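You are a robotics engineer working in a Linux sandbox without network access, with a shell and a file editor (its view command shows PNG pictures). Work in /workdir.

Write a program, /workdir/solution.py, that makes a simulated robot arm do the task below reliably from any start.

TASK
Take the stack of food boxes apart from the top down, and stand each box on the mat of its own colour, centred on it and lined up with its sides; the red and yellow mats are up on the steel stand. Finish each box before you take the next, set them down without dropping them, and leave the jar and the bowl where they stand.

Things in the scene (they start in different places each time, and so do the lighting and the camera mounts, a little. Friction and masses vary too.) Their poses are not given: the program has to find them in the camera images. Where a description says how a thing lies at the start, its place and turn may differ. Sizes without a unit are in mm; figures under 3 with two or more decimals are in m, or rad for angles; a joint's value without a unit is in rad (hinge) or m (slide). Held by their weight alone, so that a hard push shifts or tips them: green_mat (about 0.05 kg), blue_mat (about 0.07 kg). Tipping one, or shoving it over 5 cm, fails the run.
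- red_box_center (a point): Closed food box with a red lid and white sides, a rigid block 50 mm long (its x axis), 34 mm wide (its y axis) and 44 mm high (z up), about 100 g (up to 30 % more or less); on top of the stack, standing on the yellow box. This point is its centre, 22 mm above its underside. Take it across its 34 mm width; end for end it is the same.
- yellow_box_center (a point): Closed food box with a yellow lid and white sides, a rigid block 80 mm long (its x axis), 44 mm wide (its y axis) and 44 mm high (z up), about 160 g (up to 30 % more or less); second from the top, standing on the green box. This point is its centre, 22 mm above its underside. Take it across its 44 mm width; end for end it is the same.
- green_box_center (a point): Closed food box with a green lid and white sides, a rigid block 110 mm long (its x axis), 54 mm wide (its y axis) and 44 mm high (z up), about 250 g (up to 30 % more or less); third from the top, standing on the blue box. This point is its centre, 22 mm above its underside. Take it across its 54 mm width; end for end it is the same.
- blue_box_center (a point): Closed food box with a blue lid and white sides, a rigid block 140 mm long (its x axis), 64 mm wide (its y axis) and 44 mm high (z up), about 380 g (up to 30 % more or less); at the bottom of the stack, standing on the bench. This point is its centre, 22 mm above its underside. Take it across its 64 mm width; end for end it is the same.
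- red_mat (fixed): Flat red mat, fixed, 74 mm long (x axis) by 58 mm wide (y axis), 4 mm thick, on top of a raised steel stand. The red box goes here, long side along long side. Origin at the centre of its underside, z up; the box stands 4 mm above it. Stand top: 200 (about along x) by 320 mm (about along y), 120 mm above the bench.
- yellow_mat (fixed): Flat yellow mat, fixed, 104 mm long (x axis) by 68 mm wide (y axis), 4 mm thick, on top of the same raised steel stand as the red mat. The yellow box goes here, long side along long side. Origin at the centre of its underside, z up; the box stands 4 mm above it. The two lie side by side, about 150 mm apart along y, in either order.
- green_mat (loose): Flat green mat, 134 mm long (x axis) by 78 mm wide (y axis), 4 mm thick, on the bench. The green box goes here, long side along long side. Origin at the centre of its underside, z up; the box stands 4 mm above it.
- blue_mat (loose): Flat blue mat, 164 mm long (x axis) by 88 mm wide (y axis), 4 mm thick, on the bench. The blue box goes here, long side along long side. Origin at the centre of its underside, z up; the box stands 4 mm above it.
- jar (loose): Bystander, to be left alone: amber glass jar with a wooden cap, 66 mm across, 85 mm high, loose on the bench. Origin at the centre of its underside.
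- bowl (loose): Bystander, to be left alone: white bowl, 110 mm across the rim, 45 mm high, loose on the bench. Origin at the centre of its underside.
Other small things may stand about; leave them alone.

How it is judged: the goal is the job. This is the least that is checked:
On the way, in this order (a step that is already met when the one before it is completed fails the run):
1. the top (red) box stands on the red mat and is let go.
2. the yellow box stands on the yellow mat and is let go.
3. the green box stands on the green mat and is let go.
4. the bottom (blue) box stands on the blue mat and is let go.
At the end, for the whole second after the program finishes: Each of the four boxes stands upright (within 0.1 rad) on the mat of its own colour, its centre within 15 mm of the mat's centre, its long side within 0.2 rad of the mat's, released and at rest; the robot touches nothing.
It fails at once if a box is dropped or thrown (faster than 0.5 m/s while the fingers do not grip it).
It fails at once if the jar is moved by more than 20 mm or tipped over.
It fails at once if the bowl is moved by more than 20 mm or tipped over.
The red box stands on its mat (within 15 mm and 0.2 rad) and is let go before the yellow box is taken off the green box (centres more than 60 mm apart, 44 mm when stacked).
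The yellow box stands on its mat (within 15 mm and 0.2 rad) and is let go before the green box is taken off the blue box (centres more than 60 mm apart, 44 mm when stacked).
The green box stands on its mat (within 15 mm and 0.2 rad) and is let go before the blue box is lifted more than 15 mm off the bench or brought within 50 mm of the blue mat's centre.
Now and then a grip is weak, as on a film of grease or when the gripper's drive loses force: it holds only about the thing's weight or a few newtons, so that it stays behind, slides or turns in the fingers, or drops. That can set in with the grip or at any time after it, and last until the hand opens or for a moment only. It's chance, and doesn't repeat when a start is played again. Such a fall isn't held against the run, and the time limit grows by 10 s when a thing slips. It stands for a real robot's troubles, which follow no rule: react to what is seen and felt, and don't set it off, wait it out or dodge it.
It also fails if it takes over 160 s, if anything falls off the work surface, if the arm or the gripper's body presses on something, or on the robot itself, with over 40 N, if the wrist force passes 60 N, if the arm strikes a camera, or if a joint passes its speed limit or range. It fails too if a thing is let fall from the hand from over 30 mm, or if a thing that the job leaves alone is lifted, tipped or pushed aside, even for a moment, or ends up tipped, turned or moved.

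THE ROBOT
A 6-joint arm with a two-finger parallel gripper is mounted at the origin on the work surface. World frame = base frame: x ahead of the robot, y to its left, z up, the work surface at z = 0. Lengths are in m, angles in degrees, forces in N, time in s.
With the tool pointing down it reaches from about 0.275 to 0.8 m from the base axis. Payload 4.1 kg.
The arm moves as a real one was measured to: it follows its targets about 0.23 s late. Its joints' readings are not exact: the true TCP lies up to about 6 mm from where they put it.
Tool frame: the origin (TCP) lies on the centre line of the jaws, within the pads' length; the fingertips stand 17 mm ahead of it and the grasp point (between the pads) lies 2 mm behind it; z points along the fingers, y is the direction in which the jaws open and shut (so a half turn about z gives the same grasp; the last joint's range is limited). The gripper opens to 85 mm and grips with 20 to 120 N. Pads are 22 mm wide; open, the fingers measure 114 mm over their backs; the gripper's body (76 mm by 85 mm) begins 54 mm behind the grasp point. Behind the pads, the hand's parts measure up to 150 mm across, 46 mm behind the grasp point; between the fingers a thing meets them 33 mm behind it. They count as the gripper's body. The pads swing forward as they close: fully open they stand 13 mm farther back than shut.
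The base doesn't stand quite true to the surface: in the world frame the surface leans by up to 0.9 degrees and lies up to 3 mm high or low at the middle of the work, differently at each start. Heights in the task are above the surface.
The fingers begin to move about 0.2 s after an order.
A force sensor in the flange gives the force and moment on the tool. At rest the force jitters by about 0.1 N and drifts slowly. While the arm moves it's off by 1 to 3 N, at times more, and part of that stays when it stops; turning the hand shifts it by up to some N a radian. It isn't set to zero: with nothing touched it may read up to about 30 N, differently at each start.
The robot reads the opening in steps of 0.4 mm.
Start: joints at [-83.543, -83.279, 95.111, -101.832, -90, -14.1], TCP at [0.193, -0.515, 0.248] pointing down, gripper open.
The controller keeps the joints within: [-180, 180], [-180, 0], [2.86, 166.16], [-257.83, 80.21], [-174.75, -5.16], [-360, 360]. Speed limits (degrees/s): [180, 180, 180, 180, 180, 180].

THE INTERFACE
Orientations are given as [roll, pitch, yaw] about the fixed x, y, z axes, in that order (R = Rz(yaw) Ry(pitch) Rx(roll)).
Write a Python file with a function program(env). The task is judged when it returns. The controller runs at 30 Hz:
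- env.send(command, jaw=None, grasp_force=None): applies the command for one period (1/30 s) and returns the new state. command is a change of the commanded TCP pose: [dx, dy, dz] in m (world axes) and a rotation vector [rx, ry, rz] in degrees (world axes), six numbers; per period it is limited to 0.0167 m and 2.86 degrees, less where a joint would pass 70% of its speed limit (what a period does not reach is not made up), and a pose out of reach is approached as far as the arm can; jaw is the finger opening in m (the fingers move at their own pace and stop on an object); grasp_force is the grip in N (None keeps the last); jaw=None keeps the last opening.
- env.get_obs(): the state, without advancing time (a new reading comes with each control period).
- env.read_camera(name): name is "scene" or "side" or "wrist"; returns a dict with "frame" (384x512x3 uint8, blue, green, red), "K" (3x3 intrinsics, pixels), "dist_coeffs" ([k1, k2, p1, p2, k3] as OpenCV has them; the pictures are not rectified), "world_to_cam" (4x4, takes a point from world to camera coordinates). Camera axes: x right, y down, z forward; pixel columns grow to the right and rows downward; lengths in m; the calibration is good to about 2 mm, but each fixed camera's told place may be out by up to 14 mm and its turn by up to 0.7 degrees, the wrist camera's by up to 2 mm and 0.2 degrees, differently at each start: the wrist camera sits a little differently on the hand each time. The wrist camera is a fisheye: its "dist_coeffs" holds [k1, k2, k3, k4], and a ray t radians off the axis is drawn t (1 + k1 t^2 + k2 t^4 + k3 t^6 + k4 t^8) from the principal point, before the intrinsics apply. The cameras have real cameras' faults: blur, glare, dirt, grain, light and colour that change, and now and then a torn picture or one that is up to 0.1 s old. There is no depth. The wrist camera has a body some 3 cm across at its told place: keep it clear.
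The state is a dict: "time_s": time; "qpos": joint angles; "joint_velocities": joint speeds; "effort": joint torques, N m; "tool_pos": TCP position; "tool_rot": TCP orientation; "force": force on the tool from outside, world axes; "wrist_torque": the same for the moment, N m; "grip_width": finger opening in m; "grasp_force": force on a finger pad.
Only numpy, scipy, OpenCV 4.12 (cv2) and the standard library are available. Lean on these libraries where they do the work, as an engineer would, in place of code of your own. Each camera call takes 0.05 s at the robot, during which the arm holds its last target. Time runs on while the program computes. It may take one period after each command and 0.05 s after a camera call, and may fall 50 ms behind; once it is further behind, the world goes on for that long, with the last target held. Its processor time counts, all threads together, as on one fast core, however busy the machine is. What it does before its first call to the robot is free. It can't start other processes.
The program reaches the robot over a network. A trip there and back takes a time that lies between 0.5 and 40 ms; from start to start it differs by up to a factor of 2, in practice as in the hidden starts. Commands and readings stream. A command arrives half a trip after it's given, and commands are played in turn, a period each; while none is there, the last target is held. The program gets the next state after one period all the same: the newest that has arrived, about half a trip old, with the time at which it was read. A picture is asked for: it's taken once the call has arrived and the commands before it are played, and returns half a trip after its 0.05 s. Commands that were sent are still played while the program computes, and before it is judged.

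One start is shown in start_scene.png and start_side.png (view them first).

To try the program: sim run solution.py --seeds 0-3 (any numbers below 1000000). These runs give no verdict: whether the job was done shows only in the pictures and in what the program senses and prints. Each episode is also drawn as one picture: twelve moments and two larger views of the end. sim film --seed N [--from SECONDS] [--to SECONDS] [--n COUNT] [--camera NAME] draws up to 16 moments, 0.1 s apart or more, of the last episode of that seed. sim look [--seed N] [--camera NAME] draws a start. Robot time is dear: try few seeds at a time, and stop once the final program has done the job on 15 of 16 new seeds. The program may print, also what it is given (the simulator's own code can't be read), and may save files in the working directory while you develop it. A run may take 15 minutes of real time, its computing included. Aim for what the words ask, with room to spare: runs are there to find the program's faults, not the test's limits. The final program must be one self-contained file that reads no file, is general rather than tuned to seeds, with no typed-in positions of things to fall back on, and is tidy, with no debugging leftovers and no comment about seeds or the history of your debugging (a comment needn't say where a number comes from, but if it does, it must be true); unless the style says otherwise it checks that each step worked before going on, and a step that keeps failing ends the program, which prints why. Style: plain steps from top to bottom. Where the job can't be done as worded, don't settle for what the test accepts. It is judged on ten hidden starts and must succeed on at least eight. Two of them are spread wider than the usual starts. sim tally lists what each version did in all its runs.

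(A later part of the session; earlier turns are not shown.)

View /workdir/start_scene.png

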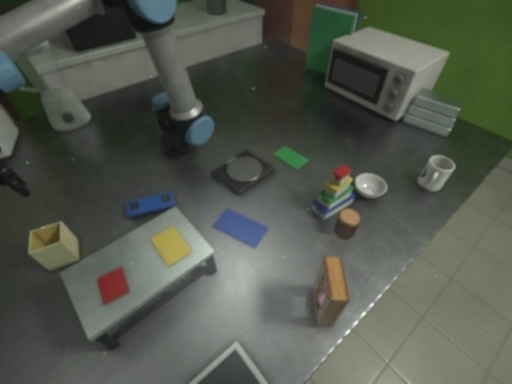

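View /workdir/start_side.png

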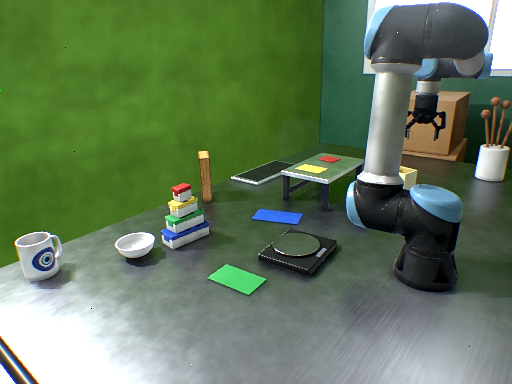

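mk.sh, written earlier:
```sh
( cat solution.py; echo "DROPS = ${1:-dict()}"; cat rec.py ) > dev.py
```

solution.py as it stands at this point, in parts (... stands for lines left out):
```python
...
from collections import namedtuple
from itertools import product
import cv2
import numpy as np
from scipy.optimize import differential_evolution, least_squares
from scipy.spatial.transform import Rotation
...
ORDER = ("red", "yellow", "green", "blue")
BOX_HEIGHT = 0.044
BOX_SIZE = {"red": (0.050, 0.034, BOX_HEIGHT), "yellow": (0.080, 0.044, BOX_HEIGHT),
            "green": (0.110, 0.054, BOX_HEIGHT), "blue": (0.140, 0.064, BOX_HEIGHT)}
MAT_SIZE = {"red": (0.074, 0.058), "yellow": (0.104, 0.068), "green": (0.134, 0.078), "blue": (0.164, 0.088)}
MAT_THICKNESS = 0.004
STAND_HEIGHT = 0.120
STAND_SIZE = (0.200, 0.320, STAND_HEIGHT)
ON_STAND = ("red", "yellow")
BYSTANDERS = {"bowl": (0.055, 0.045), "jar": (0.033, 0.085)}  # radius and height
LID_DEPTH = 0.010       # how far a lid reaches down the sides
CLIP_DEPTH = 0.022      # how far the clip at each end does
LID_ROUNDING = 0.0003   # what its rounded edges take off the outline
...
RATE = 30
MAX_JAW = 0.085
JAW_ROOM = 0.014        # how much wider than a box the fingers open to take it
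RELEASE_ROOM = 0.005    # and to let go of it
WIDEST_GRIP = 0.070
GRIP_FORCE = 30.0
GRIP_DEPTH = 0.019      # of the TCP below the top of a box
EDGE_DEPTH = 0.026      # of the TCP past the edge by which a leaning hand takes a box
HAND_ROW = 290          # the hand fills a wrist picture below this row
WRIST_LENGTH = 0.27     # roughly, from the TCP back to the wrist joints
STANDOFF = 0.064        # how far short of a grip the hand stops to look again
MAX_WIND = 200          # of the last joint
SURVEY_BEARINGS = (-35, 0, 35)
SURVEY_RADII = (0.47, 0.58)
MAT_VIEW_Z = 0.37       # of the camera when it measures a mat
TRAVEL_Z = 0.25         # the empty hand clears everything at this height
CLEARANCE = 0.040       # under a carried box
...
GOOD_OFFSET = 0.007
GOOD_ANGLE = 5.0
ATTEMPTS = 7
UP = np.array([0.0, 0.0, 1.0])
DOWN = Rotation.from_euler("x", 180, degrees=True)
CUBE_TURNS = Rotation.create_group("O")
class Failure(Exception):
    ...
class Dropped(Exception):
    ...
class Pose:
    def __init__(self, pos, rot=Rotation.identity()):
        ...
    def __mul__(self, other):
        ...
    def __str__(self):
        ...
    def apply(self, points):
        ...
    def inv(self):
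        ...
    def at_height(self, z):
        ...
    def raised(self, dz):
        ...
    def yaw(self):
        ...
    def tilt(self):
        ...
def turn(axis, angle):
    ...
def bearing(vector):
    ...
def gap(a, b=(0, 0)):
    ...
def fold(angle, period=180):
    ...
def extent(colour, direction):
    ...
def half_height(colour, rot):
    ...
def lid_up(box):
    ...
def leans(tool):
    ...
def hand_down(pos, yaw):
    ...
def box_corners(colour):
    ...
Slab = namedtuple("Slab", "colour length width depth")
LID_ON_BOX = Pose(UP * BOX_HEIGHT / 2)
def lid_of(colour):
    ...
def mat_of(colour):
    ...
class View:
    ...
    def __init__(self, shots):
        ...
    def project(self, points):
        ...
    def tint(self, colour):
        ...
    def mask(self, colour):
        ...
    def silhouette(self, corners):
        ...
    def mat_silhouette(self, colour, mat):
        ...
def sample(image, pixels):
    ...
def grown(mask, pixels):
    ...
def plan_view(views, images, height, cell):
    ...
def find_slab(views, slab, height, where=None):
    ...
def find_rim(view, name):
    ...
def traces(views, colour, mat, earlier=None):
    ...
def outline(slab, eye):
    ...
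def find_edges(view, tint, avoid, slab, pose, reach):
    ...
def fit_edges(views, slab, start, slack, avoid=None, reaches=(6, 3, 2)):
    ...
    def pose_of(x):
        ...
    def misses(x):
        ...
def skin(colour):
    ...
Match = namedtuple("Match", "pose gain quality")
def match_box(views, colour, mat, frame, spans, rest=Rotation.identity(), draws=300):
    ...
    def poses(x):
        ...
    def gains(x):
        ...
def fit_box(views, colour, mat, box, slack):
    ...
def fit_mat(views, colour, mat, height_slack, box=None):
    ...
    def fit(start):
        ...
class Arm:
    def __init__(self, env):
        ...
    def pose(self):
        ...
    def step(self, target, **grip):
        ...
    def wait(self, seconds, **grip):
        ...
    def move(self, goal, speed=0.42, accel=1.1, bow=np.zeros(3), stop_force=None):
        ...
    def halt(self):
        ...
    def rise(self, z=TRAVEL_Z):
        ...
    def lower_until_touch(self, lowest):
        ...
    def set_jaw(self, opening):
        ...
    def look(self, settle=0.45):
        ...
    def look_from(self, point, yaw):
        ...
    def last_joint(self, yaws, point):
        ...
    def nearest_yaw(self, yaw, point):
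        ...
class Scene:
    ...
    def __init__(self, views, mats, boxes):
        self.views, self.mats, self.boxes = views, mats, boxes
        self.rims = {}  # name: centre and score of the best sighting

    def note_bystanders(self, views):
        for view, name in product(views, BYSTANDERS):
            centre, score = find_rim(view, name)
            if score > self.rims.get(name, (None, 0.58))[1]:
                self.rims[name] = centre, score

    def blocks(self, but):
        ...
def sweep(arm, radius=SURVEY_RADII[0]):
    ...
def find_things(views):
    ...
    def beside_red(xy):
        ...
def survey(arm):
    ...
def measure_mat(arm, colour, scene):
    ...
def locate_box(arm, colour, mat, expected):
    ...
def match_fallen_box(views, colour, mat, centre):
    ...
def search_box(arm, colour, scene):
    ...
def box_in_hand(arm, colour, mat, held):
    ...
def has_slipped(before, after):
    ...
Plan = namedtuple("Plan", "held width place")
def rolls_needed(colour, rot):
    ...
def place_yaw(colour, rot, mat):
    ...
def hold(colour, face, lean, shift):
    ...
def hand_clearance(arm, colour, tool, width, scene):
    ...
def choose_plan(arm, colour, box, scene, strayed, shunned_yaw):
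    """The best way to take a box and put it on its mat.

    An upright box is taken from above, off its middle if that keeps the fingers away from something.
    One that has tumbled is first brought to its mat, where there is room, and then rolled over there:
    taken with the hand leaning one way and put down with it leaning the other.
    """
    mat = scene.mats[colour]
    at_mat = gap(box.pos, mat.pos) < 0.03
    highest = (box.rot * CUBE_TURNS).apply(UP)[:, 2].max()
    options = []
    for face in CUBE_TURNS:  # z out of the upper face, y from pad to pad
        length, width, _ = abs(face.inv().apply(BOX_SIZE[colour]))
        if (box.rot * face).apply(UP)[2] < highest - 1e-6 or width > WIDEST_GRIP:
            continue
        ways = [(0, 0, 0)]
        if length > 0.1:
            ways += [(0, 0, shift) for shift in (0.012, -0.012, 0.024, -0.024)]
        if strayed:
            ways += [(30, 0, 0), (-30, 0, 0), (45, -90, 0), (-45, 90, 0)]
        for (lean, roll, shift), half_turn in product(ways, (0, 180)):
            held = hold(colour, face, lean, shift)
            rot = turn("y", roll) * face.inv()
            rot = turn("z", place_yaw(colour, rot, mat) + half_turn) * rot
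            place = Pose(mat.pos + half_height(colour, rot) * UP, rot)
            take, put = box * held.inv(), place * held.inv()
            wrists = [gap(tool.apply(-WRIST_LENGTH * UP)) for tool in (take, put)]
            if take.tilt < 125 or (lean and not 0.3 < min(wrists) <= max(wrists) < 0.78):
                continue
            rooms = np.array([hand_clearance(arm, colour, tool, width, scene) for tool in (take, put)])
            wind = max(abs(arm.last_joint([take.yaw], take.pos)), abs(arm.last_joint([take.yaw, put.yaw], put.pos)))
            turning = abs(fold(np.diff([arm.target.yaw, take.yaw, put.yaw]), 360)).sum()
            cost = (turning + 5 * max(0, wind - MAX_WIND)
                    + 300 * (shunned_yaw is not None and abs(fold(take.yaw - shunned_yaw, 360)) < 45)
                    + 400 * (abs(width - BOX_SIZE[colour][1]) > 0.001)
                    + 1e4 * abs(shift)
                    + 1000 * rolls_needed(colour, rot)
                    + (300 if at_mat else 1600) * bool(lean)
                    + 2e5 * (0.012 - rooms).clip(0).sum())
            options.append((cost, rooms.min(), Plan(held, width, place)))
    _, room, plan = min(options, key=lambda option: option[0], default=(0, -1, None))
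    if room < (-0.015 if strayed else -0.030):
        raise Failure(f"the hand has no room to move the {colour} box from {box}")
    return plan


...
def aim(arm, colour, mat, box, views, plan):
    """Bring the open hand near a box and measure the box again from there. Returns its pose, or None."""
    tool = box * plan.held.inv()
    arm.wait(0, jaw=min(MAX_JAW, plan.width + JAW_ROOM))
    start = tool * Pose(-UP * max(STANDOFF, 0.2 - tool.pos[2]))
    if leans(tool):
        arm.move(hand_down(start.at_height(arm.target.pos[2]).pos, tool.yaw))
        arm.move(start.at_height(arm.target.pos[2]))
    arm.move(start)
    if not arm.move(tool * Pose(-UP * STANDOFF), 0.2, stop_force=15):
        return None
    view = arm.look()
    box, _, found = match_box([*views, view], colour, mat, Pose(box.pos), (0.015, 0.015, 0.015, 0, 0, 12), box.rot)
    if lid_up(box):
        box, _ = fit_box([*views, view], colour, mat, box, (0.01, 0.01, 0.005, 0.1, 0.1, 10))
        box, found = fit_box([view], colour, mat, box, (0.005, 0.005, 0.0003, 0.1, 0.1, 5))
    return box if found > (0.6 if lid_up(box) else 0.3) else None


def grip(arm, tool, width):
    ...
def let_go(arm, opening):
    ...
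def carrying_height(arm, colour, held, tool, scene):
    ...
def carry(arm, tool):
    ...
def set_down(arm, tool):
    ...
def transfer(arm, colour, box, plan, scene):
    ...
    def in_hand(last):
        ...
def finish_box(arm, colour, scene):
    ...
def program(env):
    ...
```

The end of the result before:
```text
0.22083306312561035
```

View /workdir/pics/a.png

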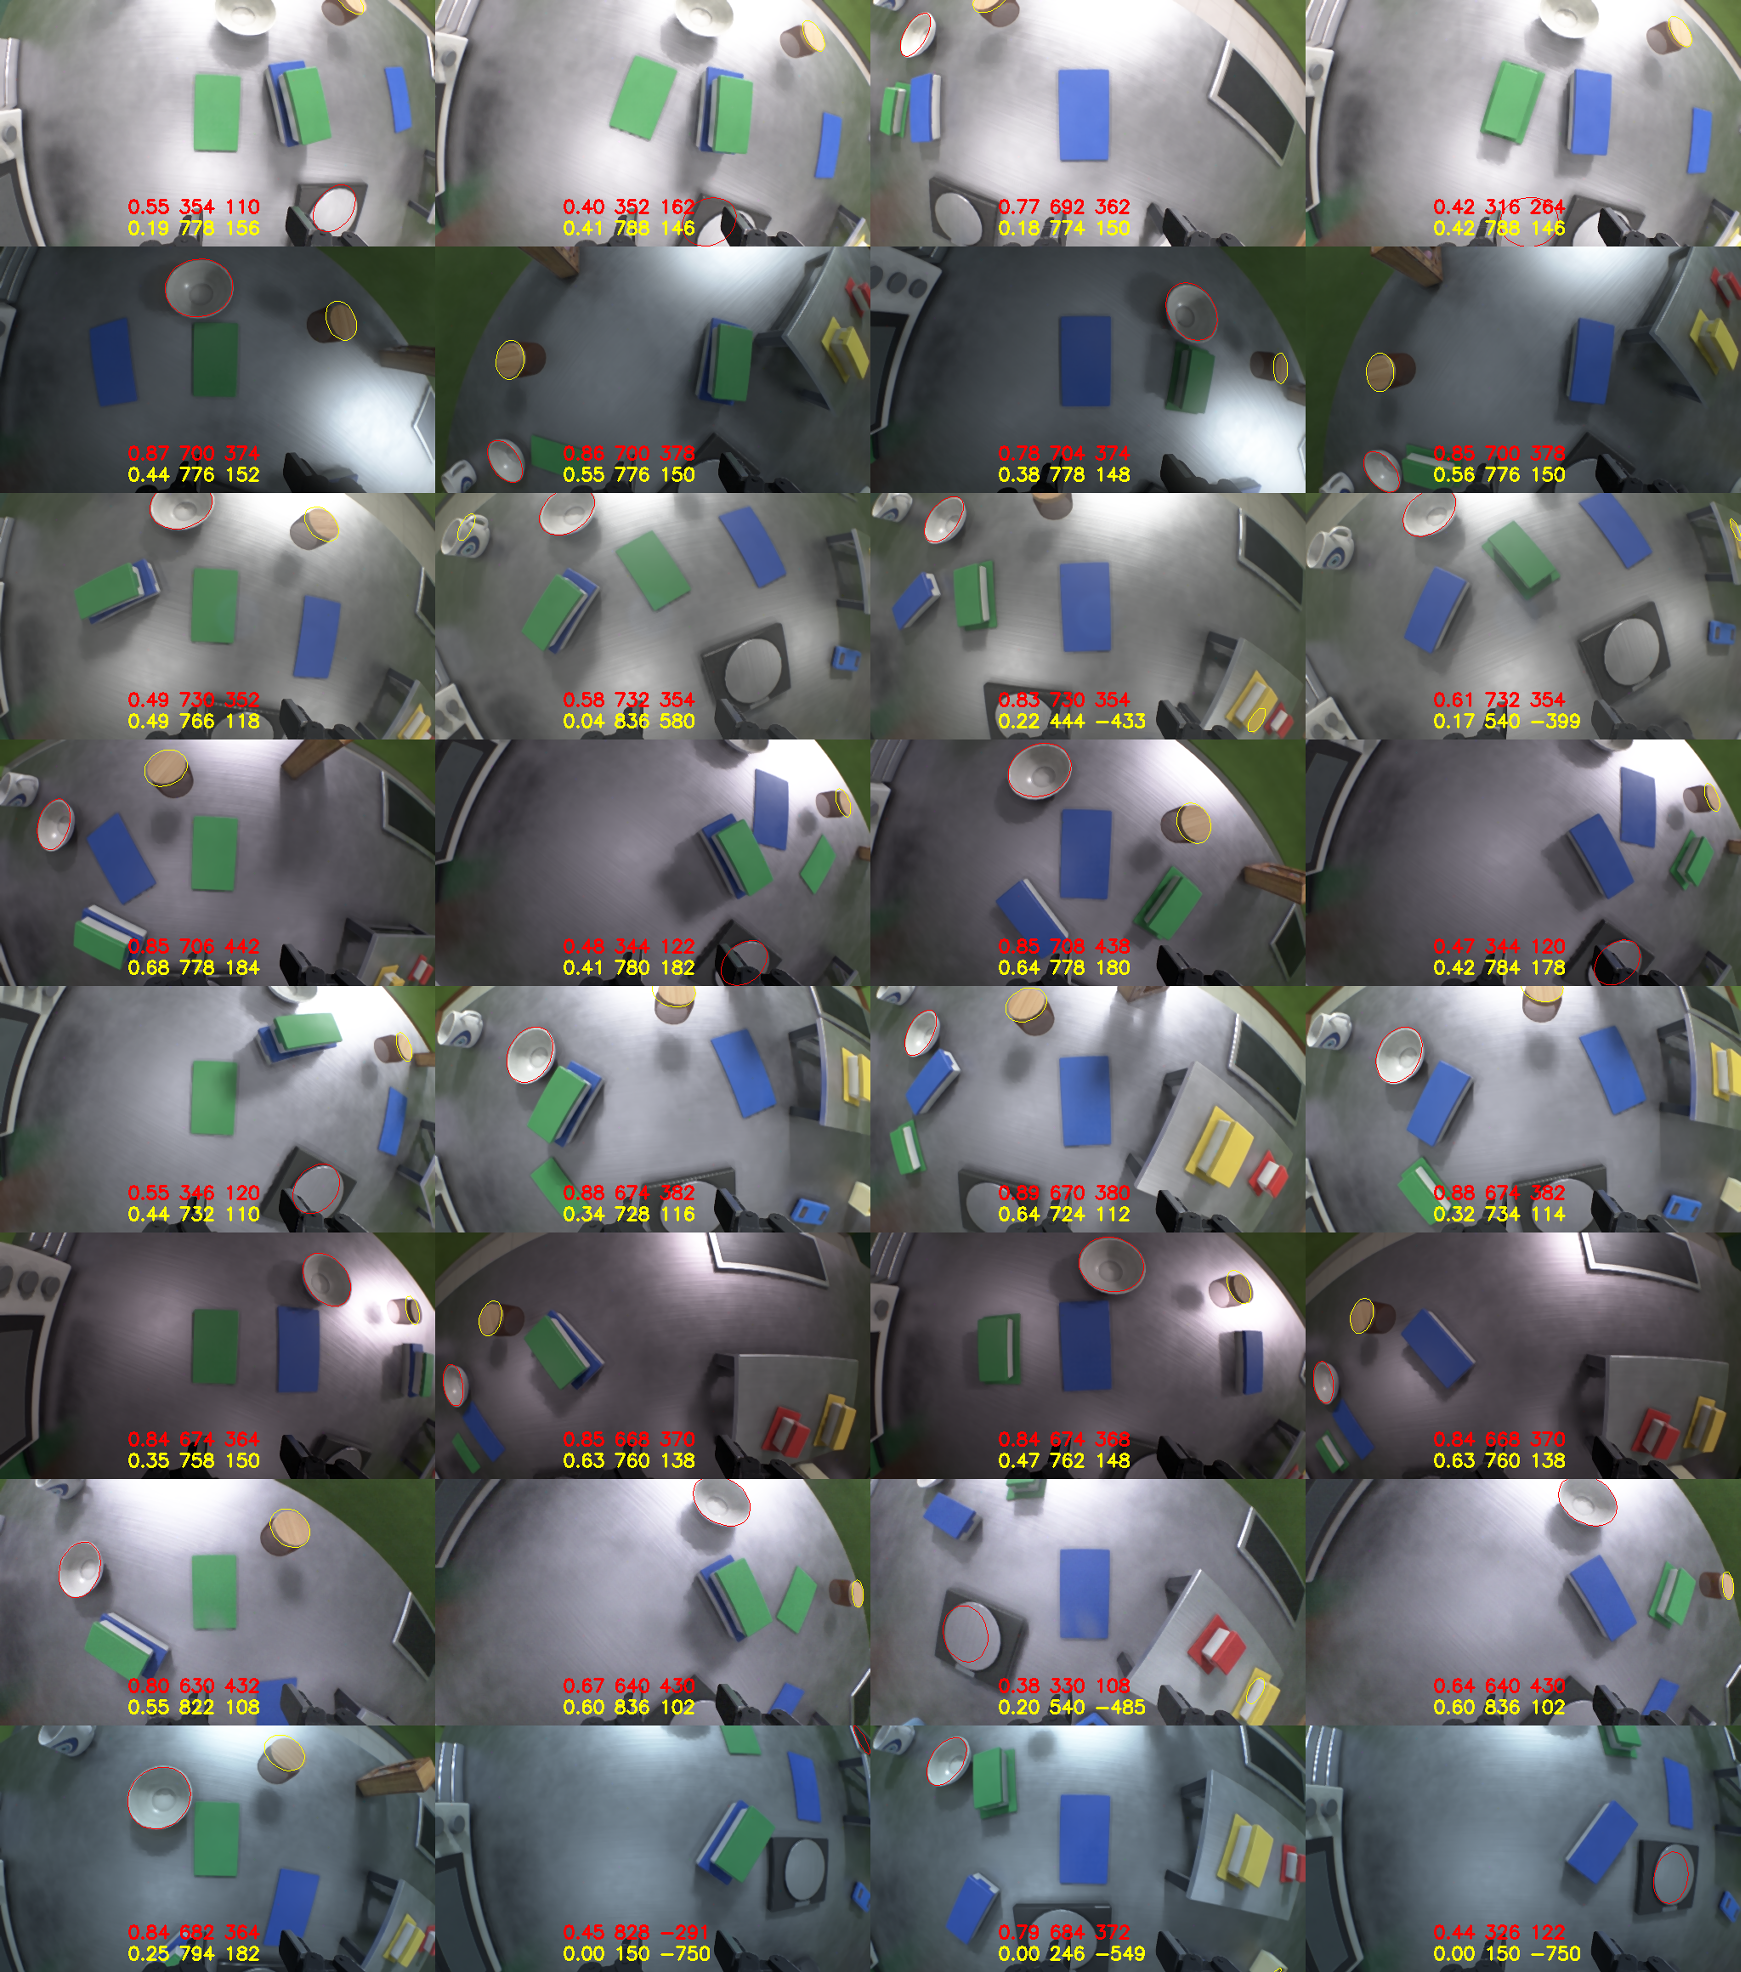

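```bash
cd /workdir; python3 - <<'E'
s=open('/workdir/dbg.py').read()
def rep(a,b,n=1):
    global s
    assert s.count(a)==n,(a,s.count(a))
    s=s.replace(a,b)
rep('''            if score > self.rims.get(name, (None, 0.58))[1]:
                self.rims[name] = centre, score
''','''            merit = score - 0.5 * gap(centre, view.eye)  # a view from straight above is the most exact
            if score > {"bowl": 0.58, "jar": 0.3}[name] and (name not in self.rims or merit > self.rims[name][1]):
                self.rims[name] = centre, merit
''')
rep("centre and score of the best","centre and merit of the best")
rep("if room < (-0.015 if strayed else -0.030):","if plan is None or (strayed and room < -0.015):")
rep('''    arm.wait(0, jaw=min(MAX_JAW, plan.width + JAW_ROOM))
''','''    room = JAW_ROOM if lid_up(box) else 2 * JAW_ROOM  # a tumbled box is measured less exactly
    arm.wait(0, jaw=min(MAX_JAW, plan.width + room))
''')
open('/workdir/dbg.py','w').write(s)
E
sh mk.sh; (sim run dev.py --seeds 112; sim run dev.py --seeds 222; sim run dev.py --seeds 267;  sim run dev.py --seeds 268 ) | grep -v "aim\|locate\|mat (\|red mat"
```

```text
seed 112: ran (89.9 s, 0.84 s of it while the program computed)
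  peaks (forces smoothed over 0.04 s; joint_speed as a share of its limit): {'wrist_N': 21.53, 'joint_speed': 0.45}
  printed:
      plan 82.73048067540824 0.05911527385102182 [np.float64(0.059), np.float64(0.059), np.float64(0.067), np.float64(0.067)] (-0, -0, 3) mm, yaw 180, tilt 180 {'bowl': (array([0.626, 0.39 , 0.045]), np.float64(0.7078420184676468)), 'jar': (array([0.726, 0.156, 0.085]), np.float64(0.39292649213151715))}
      hand [-0.0005  0.0013  0.0036] 0.2 0.92 31 15.0333
      hand [-0.0005  0.0013  0.0036] 0.2 0.92 30 15.7583
      hand [-0.0005  0.0013  0.0036] 0.3 0.92 30 16.45
      hand [-0.0004  0.0015  0.0042] 1.0 0.92 30 18.4667
      touch -0.3 21.3583
    red: on its mat, 1.6 mm and 0.6 degrees off
      plan 90.75941300321094 0.04586031662656834 [np.float64(0.046), np.float64(0.046)] (-0, -0, 3) mm, yaw 180, tilt 180 {'bowl': (array([0.626, 0.39 , 0.045]), np.float64(0.712446489669254)), 'jar': (array([0.726, 0.156, 0.085]), np.float64(0.39292649213151715))}
      hand [-0.      0.0007  0.0031] 1.0 0.94 33 33.225
      hand [0.0001 0.0007 0.0033] 1.4 0.94 32 33.9417
      hand [0.0001 0.0007 0.0034] 1.3 0.97 32 35.7333
      hand [0.0002 0.0011 0.004 ] 1.9 0.97 32 38.625
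      touch -0.3 41.7833
    yellow: on its mat, 1.7 mm and 0.4 degrees off
      plan 1786.5141128133419 0.004786403138442544 [np.float64(-0.006), np.float64(-0.002), np.float64(-0.008), np.float64(0.005), np.float64(-0.008)] (24, -0, 3) mm, yaw 180, tilt 180 {'bowl': (array([0.628, 0.392, 0.045]), np.float64(0.8320386338147606)), 'jar': (array([0.732, 0.158, 0.085]), np.float64(0.4730562558780192))}
      hand [0.0237 0.0004 0.0025] 0.4 0.89 34 55.3833
      hand [0.0237 0.0004 0.0025] 0.4 0.93 33 56.1083
      hand [0.0238 0.0004 0.0025] 0.7 1.0 33 57.0333
      hand [0.0237 0.0008 0.0026] 0.0 0.97 33 58.85
      touch 0.2 62.1083
    green: on its mat, 1.7 mm and 0.8 degrees off
      plan 119.07288228683163 0.015663636292058268 [np.float64(0.016), np.float64(0.013), np.float64(0.021), np.float64(0.014), np.float64(0.028)] (-0, -0, 3) mm, yaw 180, tilt 180 {'bowl': (array([0.628, 0.392, 0.045]), np.float64(0.8320386338147606)), 'jar': (array([0.732, 0.158, 0.085]), np.float64(0.4730562558780192))}
      hand [-0.0002  0.0005  0.0033] 0.8 0.93 36 77.3667
      hand [-0.0003  0.0006  0.0035] 0.9 1.0 35 78.0917
      hand [-0.      0.0005  0.0036] 1.7 0.97 35 79.8833
      hand [-0.0001  0.0012  0.0043] 1.2 1.0 35 81.9333
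      touch 1.1 85.125
    blue: on its mat, 2.5 mm and 0.2 degrees off
    All four boxes stand on their mats.
    saved r20_15441
seed 112 drawn, picture: /workdir/pics/film_40_112.png
1 run
seed 222: ran (93.74 s, 0.95 s of it while the program computed)
  peaks (forces smoothed over 0.04 s; joint_speed as a share of its limit): {'wrist_N': 10.24, 'joint_speed': 0.45}
  printed:
      plan 79.11929042428346 0.09993928549523197 [np.float64(0.1), np.float64(0.1), np.float64(0.1), np.float64(0.1)] (-0, -0, 3) mm, yaw 180, tilt 180 {'jar': (array([0.766, 0.124, 0.085]), np.float64(0.4144580228720849)), 'bowl': (array([0.694, 0.412, 0.045]), np.float64(0.48563943493761835))}
      hand [0.0004 0.0013 0.002 ] 0.6 0.95 31 16.2333
      hand [0.0002 0.0013 0.0019] 0.9 0.95 30 16.9583
      hand [0.0002 0.0013 0.0019] 1.1 0.95 30 17.65
      hand [-0.0002  0.0017  0.0028] 1.0 0.95 30 21.3333
      touch -0.6 24.225
    red: on its mat, 2.5 mm and 0.6 degrees off
      plan 63.62632628989445 0.044601988639299 [np.float64(0.045), np.float64(0.045)] (-0, -0, 3) mm, yaw 180, tilt 180 {'jar': (array([0.766, 0.124, 0.085]), np.float64(0.4144580228720849)), 'bowl': (array([0.694, 0.414, 0.045]), np.float64(0.6061133357630254))}
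      hand [0.0003 0.0008 0.0015] 0.1 0.97 33 36.8667
      hand [0.0003 0.0008 0.0016] 0.1 0.97 33 37.5833
      hand [0.0003 0.0008 0.0017] 0.1 0.97 33 39.375
      hand [0.0002 0.0012 0.0028] 0.7 0.96 33 43.8667
      touch -0.4 47.0167
    yellow: on its mat, 2.8 mm and 0.4 degrees off
      plan 111.67254293730466 0.014772294530580841 [np.float64(0.015), np.float64(0.015), np.float64(0.015), np.float64(0.016), np.float64(0.016)] (-0, -0, 3) mm, yaw 180, tilt 180 {'jar': (array([0.766, 0.124, 0.085]), np.float64(0.4144580228720849)), 'bowl': (array([0.694, 0.412, 0.045]), np.float64(0.7710570889897248))}
      hand [-0.0007  0.0006  0.0016] 0.0 1.0 35 60.0083
      hand [-0.0008  0.0007  0.0017] 0.0 1.0 34 60.7333
      hand [0.     0.0009 0.002 ] 0.3 1.0 34 61.65
      hand [-0.      0.0011  0.0018] 0.3 1.0 34 63.9083
      touch -0.2 67.1917
    green: on its mat, 2.2 mm and 0.1 degrees off
      plan 114.18584899679149 0.011861635750431095 [np.float64(0.012), np.float64(0.012), np.float64(0.012), np.float64(0.013), np.float64(0.012)] (-0, -0, 3) mm, yaw 180, tilt 180 {'jar': (array([0.766, 0.124, 0.085]), np.float64(0.4144580228720849)), 'bowl': (array([0.694, 0.412, 0.045]), np.float64(0.7710570889897248))}
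      hand [-0.0005  0.0008  0.0024] 0.0 0.97 37 81.5417
      hand [-0.0005  0.0008  0.0025] 0.0 0.97 36 82.2583
      hand [-0.0003  0.0007  0.0027] 0.3 1.0 36 84.05
      hand [-0.0005  0.0012  0.0033] 0.6 1.0 36 85.6333
      touch 0.3 88.8917
    blue: on its mat, 2.5 mm and 0.1 degrees off
    All four boxes stand on their mats.
    saved r21_22362
seed 222 drawn, picture: /workdir/pics/film_41_222.png
1 run
seed 267: ran (90.7 s, 1.11 s of it while the program computed)
  peaks (forces smoothed over 0.04 s; joint_speed as a share of its limit): {'wrist_N': 18.09, 'joint_speed': 0.42}
  printed:
      plan 62.44609245726099 0.32723751381492294 [np.float64(0.327), np.float64(0.327), np.float64(0.359), np.float64(0.308)] (-0, -0, 3) mm, yaw 180, tilt 180 {'bowl': (array([0.648, 0.372, 0.045]), np.float64(0.6747349759495312))}
      hand [-0.0007 -0.0001  0.0041] 0.4 0.92 30 17.225
      hand [-0.0006 -0.0001  0.0041] 0.7 0.9 30 17.9417
      hand [-0.0005 -0.0001  0.0041] 0.8 0.9 30 18.625
      hand [-0.0007  0.      0.0044] 0.9 0.9 30 21.3833
      touch 1.0 24.2
    red: on its mat, 1.1 mm and 0.1 degrees off
      plan 43.68940305818268 0.06430468049917527 [np.float64(0.064), np.float64(0.064)] (-0, -0, 3) mm, yaw 180, tilt 180 {'bowl': (array([0.648, 0.372, 0.045]), np.float64(0.6747349759495312)), 'jar': (array([0.752, 0.17 , 0.085]), np.float64(0.1828709982839279))}
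      hand [-0.     -0.001   0.0025] 0.5 0.94 32 35.5083
      hand [ 0.     -0.001   0.0027] 0.7 0.94 32 36.225
      hand [ 0.0001 -0.0009  0.0028] 0.9 0.94 32 37.1167
      hand [ 0.0002 -0.0009  0.0028] 1.2 0.91 32 39.0
      touch -0.8 41.8583
    yellow: on its mat, 1.9 mm and 0.3 degrees off
      plan 1032.1742352320234 0.008386797704500536 [np.float64(-0.001), np.float64(0.003), np.float64(-0.002), np.float64(0.008), np.float64(-0.002)] (24, -0, 3) mm, yaw 180, tilt 180 {'bowl': (array([0.644, 0.37 , 0.045]), np.float64(0.7501242065061203)), 'jar': (array([0.75 , 0.17 , 0.085]), np.float64(0.3626203350019692))}
      hand [ 0.024  -0.0008  0.0028] 0.6 0.96 34 55.3583
      hand [ 0.024  -0.0007  0.0029] 0.7 0.98 33 56.0833
      hand [ 0.0241 -0.0008  0.0028] 1.0 0.98 33 57.7
      hand [ 0.0241 -0.0003  0.0038] 1.1 1.0 33 60.0167
      touch 0.3 63.2083
    green: on its mat, 0.8 mm and 0.1 degrees off
      plan 58.10666023687779 0.06746508933384984 [np.float64(0.067), np.float64(0.068), np.float64(0.069), np.float64(0.07), np.float64(0.071)] (-0, -0, 3) mm, yaw 180, tilt 180 {'bowl': (array([0.644, 0.37 , 0.045]), np.float64(0.7501242065061203)), 'jar': (array([0.75 , 0.17 , 0.085]), np.float64(0.3626203350019692))}
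      hand [-0.0005 -0.0009  0.0029] 0.1 1.0 36 76.775
      hand [-0.0006 -0.0009  0.0029] 0.1 0.97 35 77.4917
      hand [-0.0003 -0.0009  0.0031] 0.7 0.97 35 79.275
      hand [-0.0003 -0.0007  0.0036] 1.1 1.0 35 82.7333
      touch 0.2 85.95
    blue: on its mat, 1.5 mm and 0.2 degrees off
    All four boxes stand on their mats.
    saved r22_29015
seed 267 drawn, picture: /workdir/pics/film_42_267.png
1 run
seed 268: ran (96.62 s, 1.21 s of it while the program computed)
  peaks (forces smoothed over 0.04 s; joint_speed as a share of its limit): {'wrist_N': 17.02, 'joint_speed': 0.46}
  printed:
      plan 35.2196711442692 0.3066494327533301 [np.float64(0.307), np.float64(0.35), np.float64(0.316), np.float64(0.316)] (-0, -0, 3) mm, yaw 180, tilt 180 {'jar': (array([0.724, 0.194, 0.085]), np.float64(0.24798179043035928))}
      hand [-0.0017 -0.0006  0.0051] 0.1 0.92 30 17.5
      hand [-0.0016 -0.0006  0.0051] 0.2 0.92 30 18.225
      hand [-0.0016 -0.0005  0.0051] 0.2 0.92 30 18.9083
      hand [-0.0017 -0.0007  0.0052] 0.2 0.92 30 23.2667
      touch 1.2 26.05
    red: on its mat, 1.0 mm and 0.2 degrees off
      plan 53.43084536971031 0.06853270183671095 [np.float64(0.069), np.float64(0.069)] (-0, -0, 3) mm, yaw 180, tilt 180 {'jar': (array([0.724, 0.196, 0.085]), np.float64(0.3269796206414441)), 'bowl': (array([0.722, 0.406, 0.045]), np.float64(0.5236228996329033))}
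      hand [-0.0001 -0.0014  0.002 ] 0.3 0.94 32 39.8417
      hand [ 0.     -0.0014  0.0021] 0.6 0.94 31 40.5667
      hand [ 0.0002 -0.0014  0.0023] 1.0 0.94 31 41.45
      hand [-0.0005 -0.0005  0.0045] 0.9 0.91 31 45.075
      touch -0.4 47.8667
    yellow: on its mat, 0.3 mm and 0.7 degrees off
      plan 55.49644280806348 0.09395617136185358 [np.float64(0.101), np.float64(0.09), np.float64(0.101), np.float64(0.079), np.float64(0.09)] (-0, -0, 3) mm, yaw 180, tilt 180 {'jar': (array([0.724, 0.196, 0.085]), np.float64(0.3269796206414441)), 'bowl': (array([0.722, 0.406, 0.045]), np.float64(0.5236228996329033))}
      hand [-0.0004 -0.0013  0.0014] 0.2 0.97 33 60.975
      hand [-0.0005 -0.0013  0.0012] 0.5 0.97 32 61.7
      hand [ 0.0001 -0.0013  0.0039] 0.9 0.97 41 63.3167
      hand [ 0.0002 -0.0012  0.0041] 1.3 0.96 41 65.0417
      touch 1.0 68.2333
    green: on its mat, 1.2 mm and 0.2 degrees off
      plan 310.03142514105616 0.01567756736468154 [np.float64(0.0), np.float64(-0.007), np.float64(0.008), np.float64(-0.015), np.float64(0.016)] (-24, -0, 3) mm, yaw 180, tilt 180 {'jar': (array([0.722, 0.194, 0.085]), np.float64(0.44101773125078547)), 'bowl': (array([0.722, 0.406, 0.045]), np.float64(0.5236228996329033))}
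      hand [-0.0248 -0.0013  0.0023] 0.6 1.0 35 82.65
      hand [-0.0248 -0.0013  0.0021] 0.7 1.0 34 83.375
      hand [-0.0243 -0.0014  0.0028] 0.3 1.0 34 85.2583
      hand [-0.0243 -0.001   0.0034] 0.5 1.0 34 88.1167
      touch 1.4 91.5083
    blue: on its mat, 1.1 mm and 0.8 degrees off
    All four boxes stand on their mats.
    saved r23_3332
seed 268 drawn, picture: /workdir/pics/film_43_268.png
1 run
```

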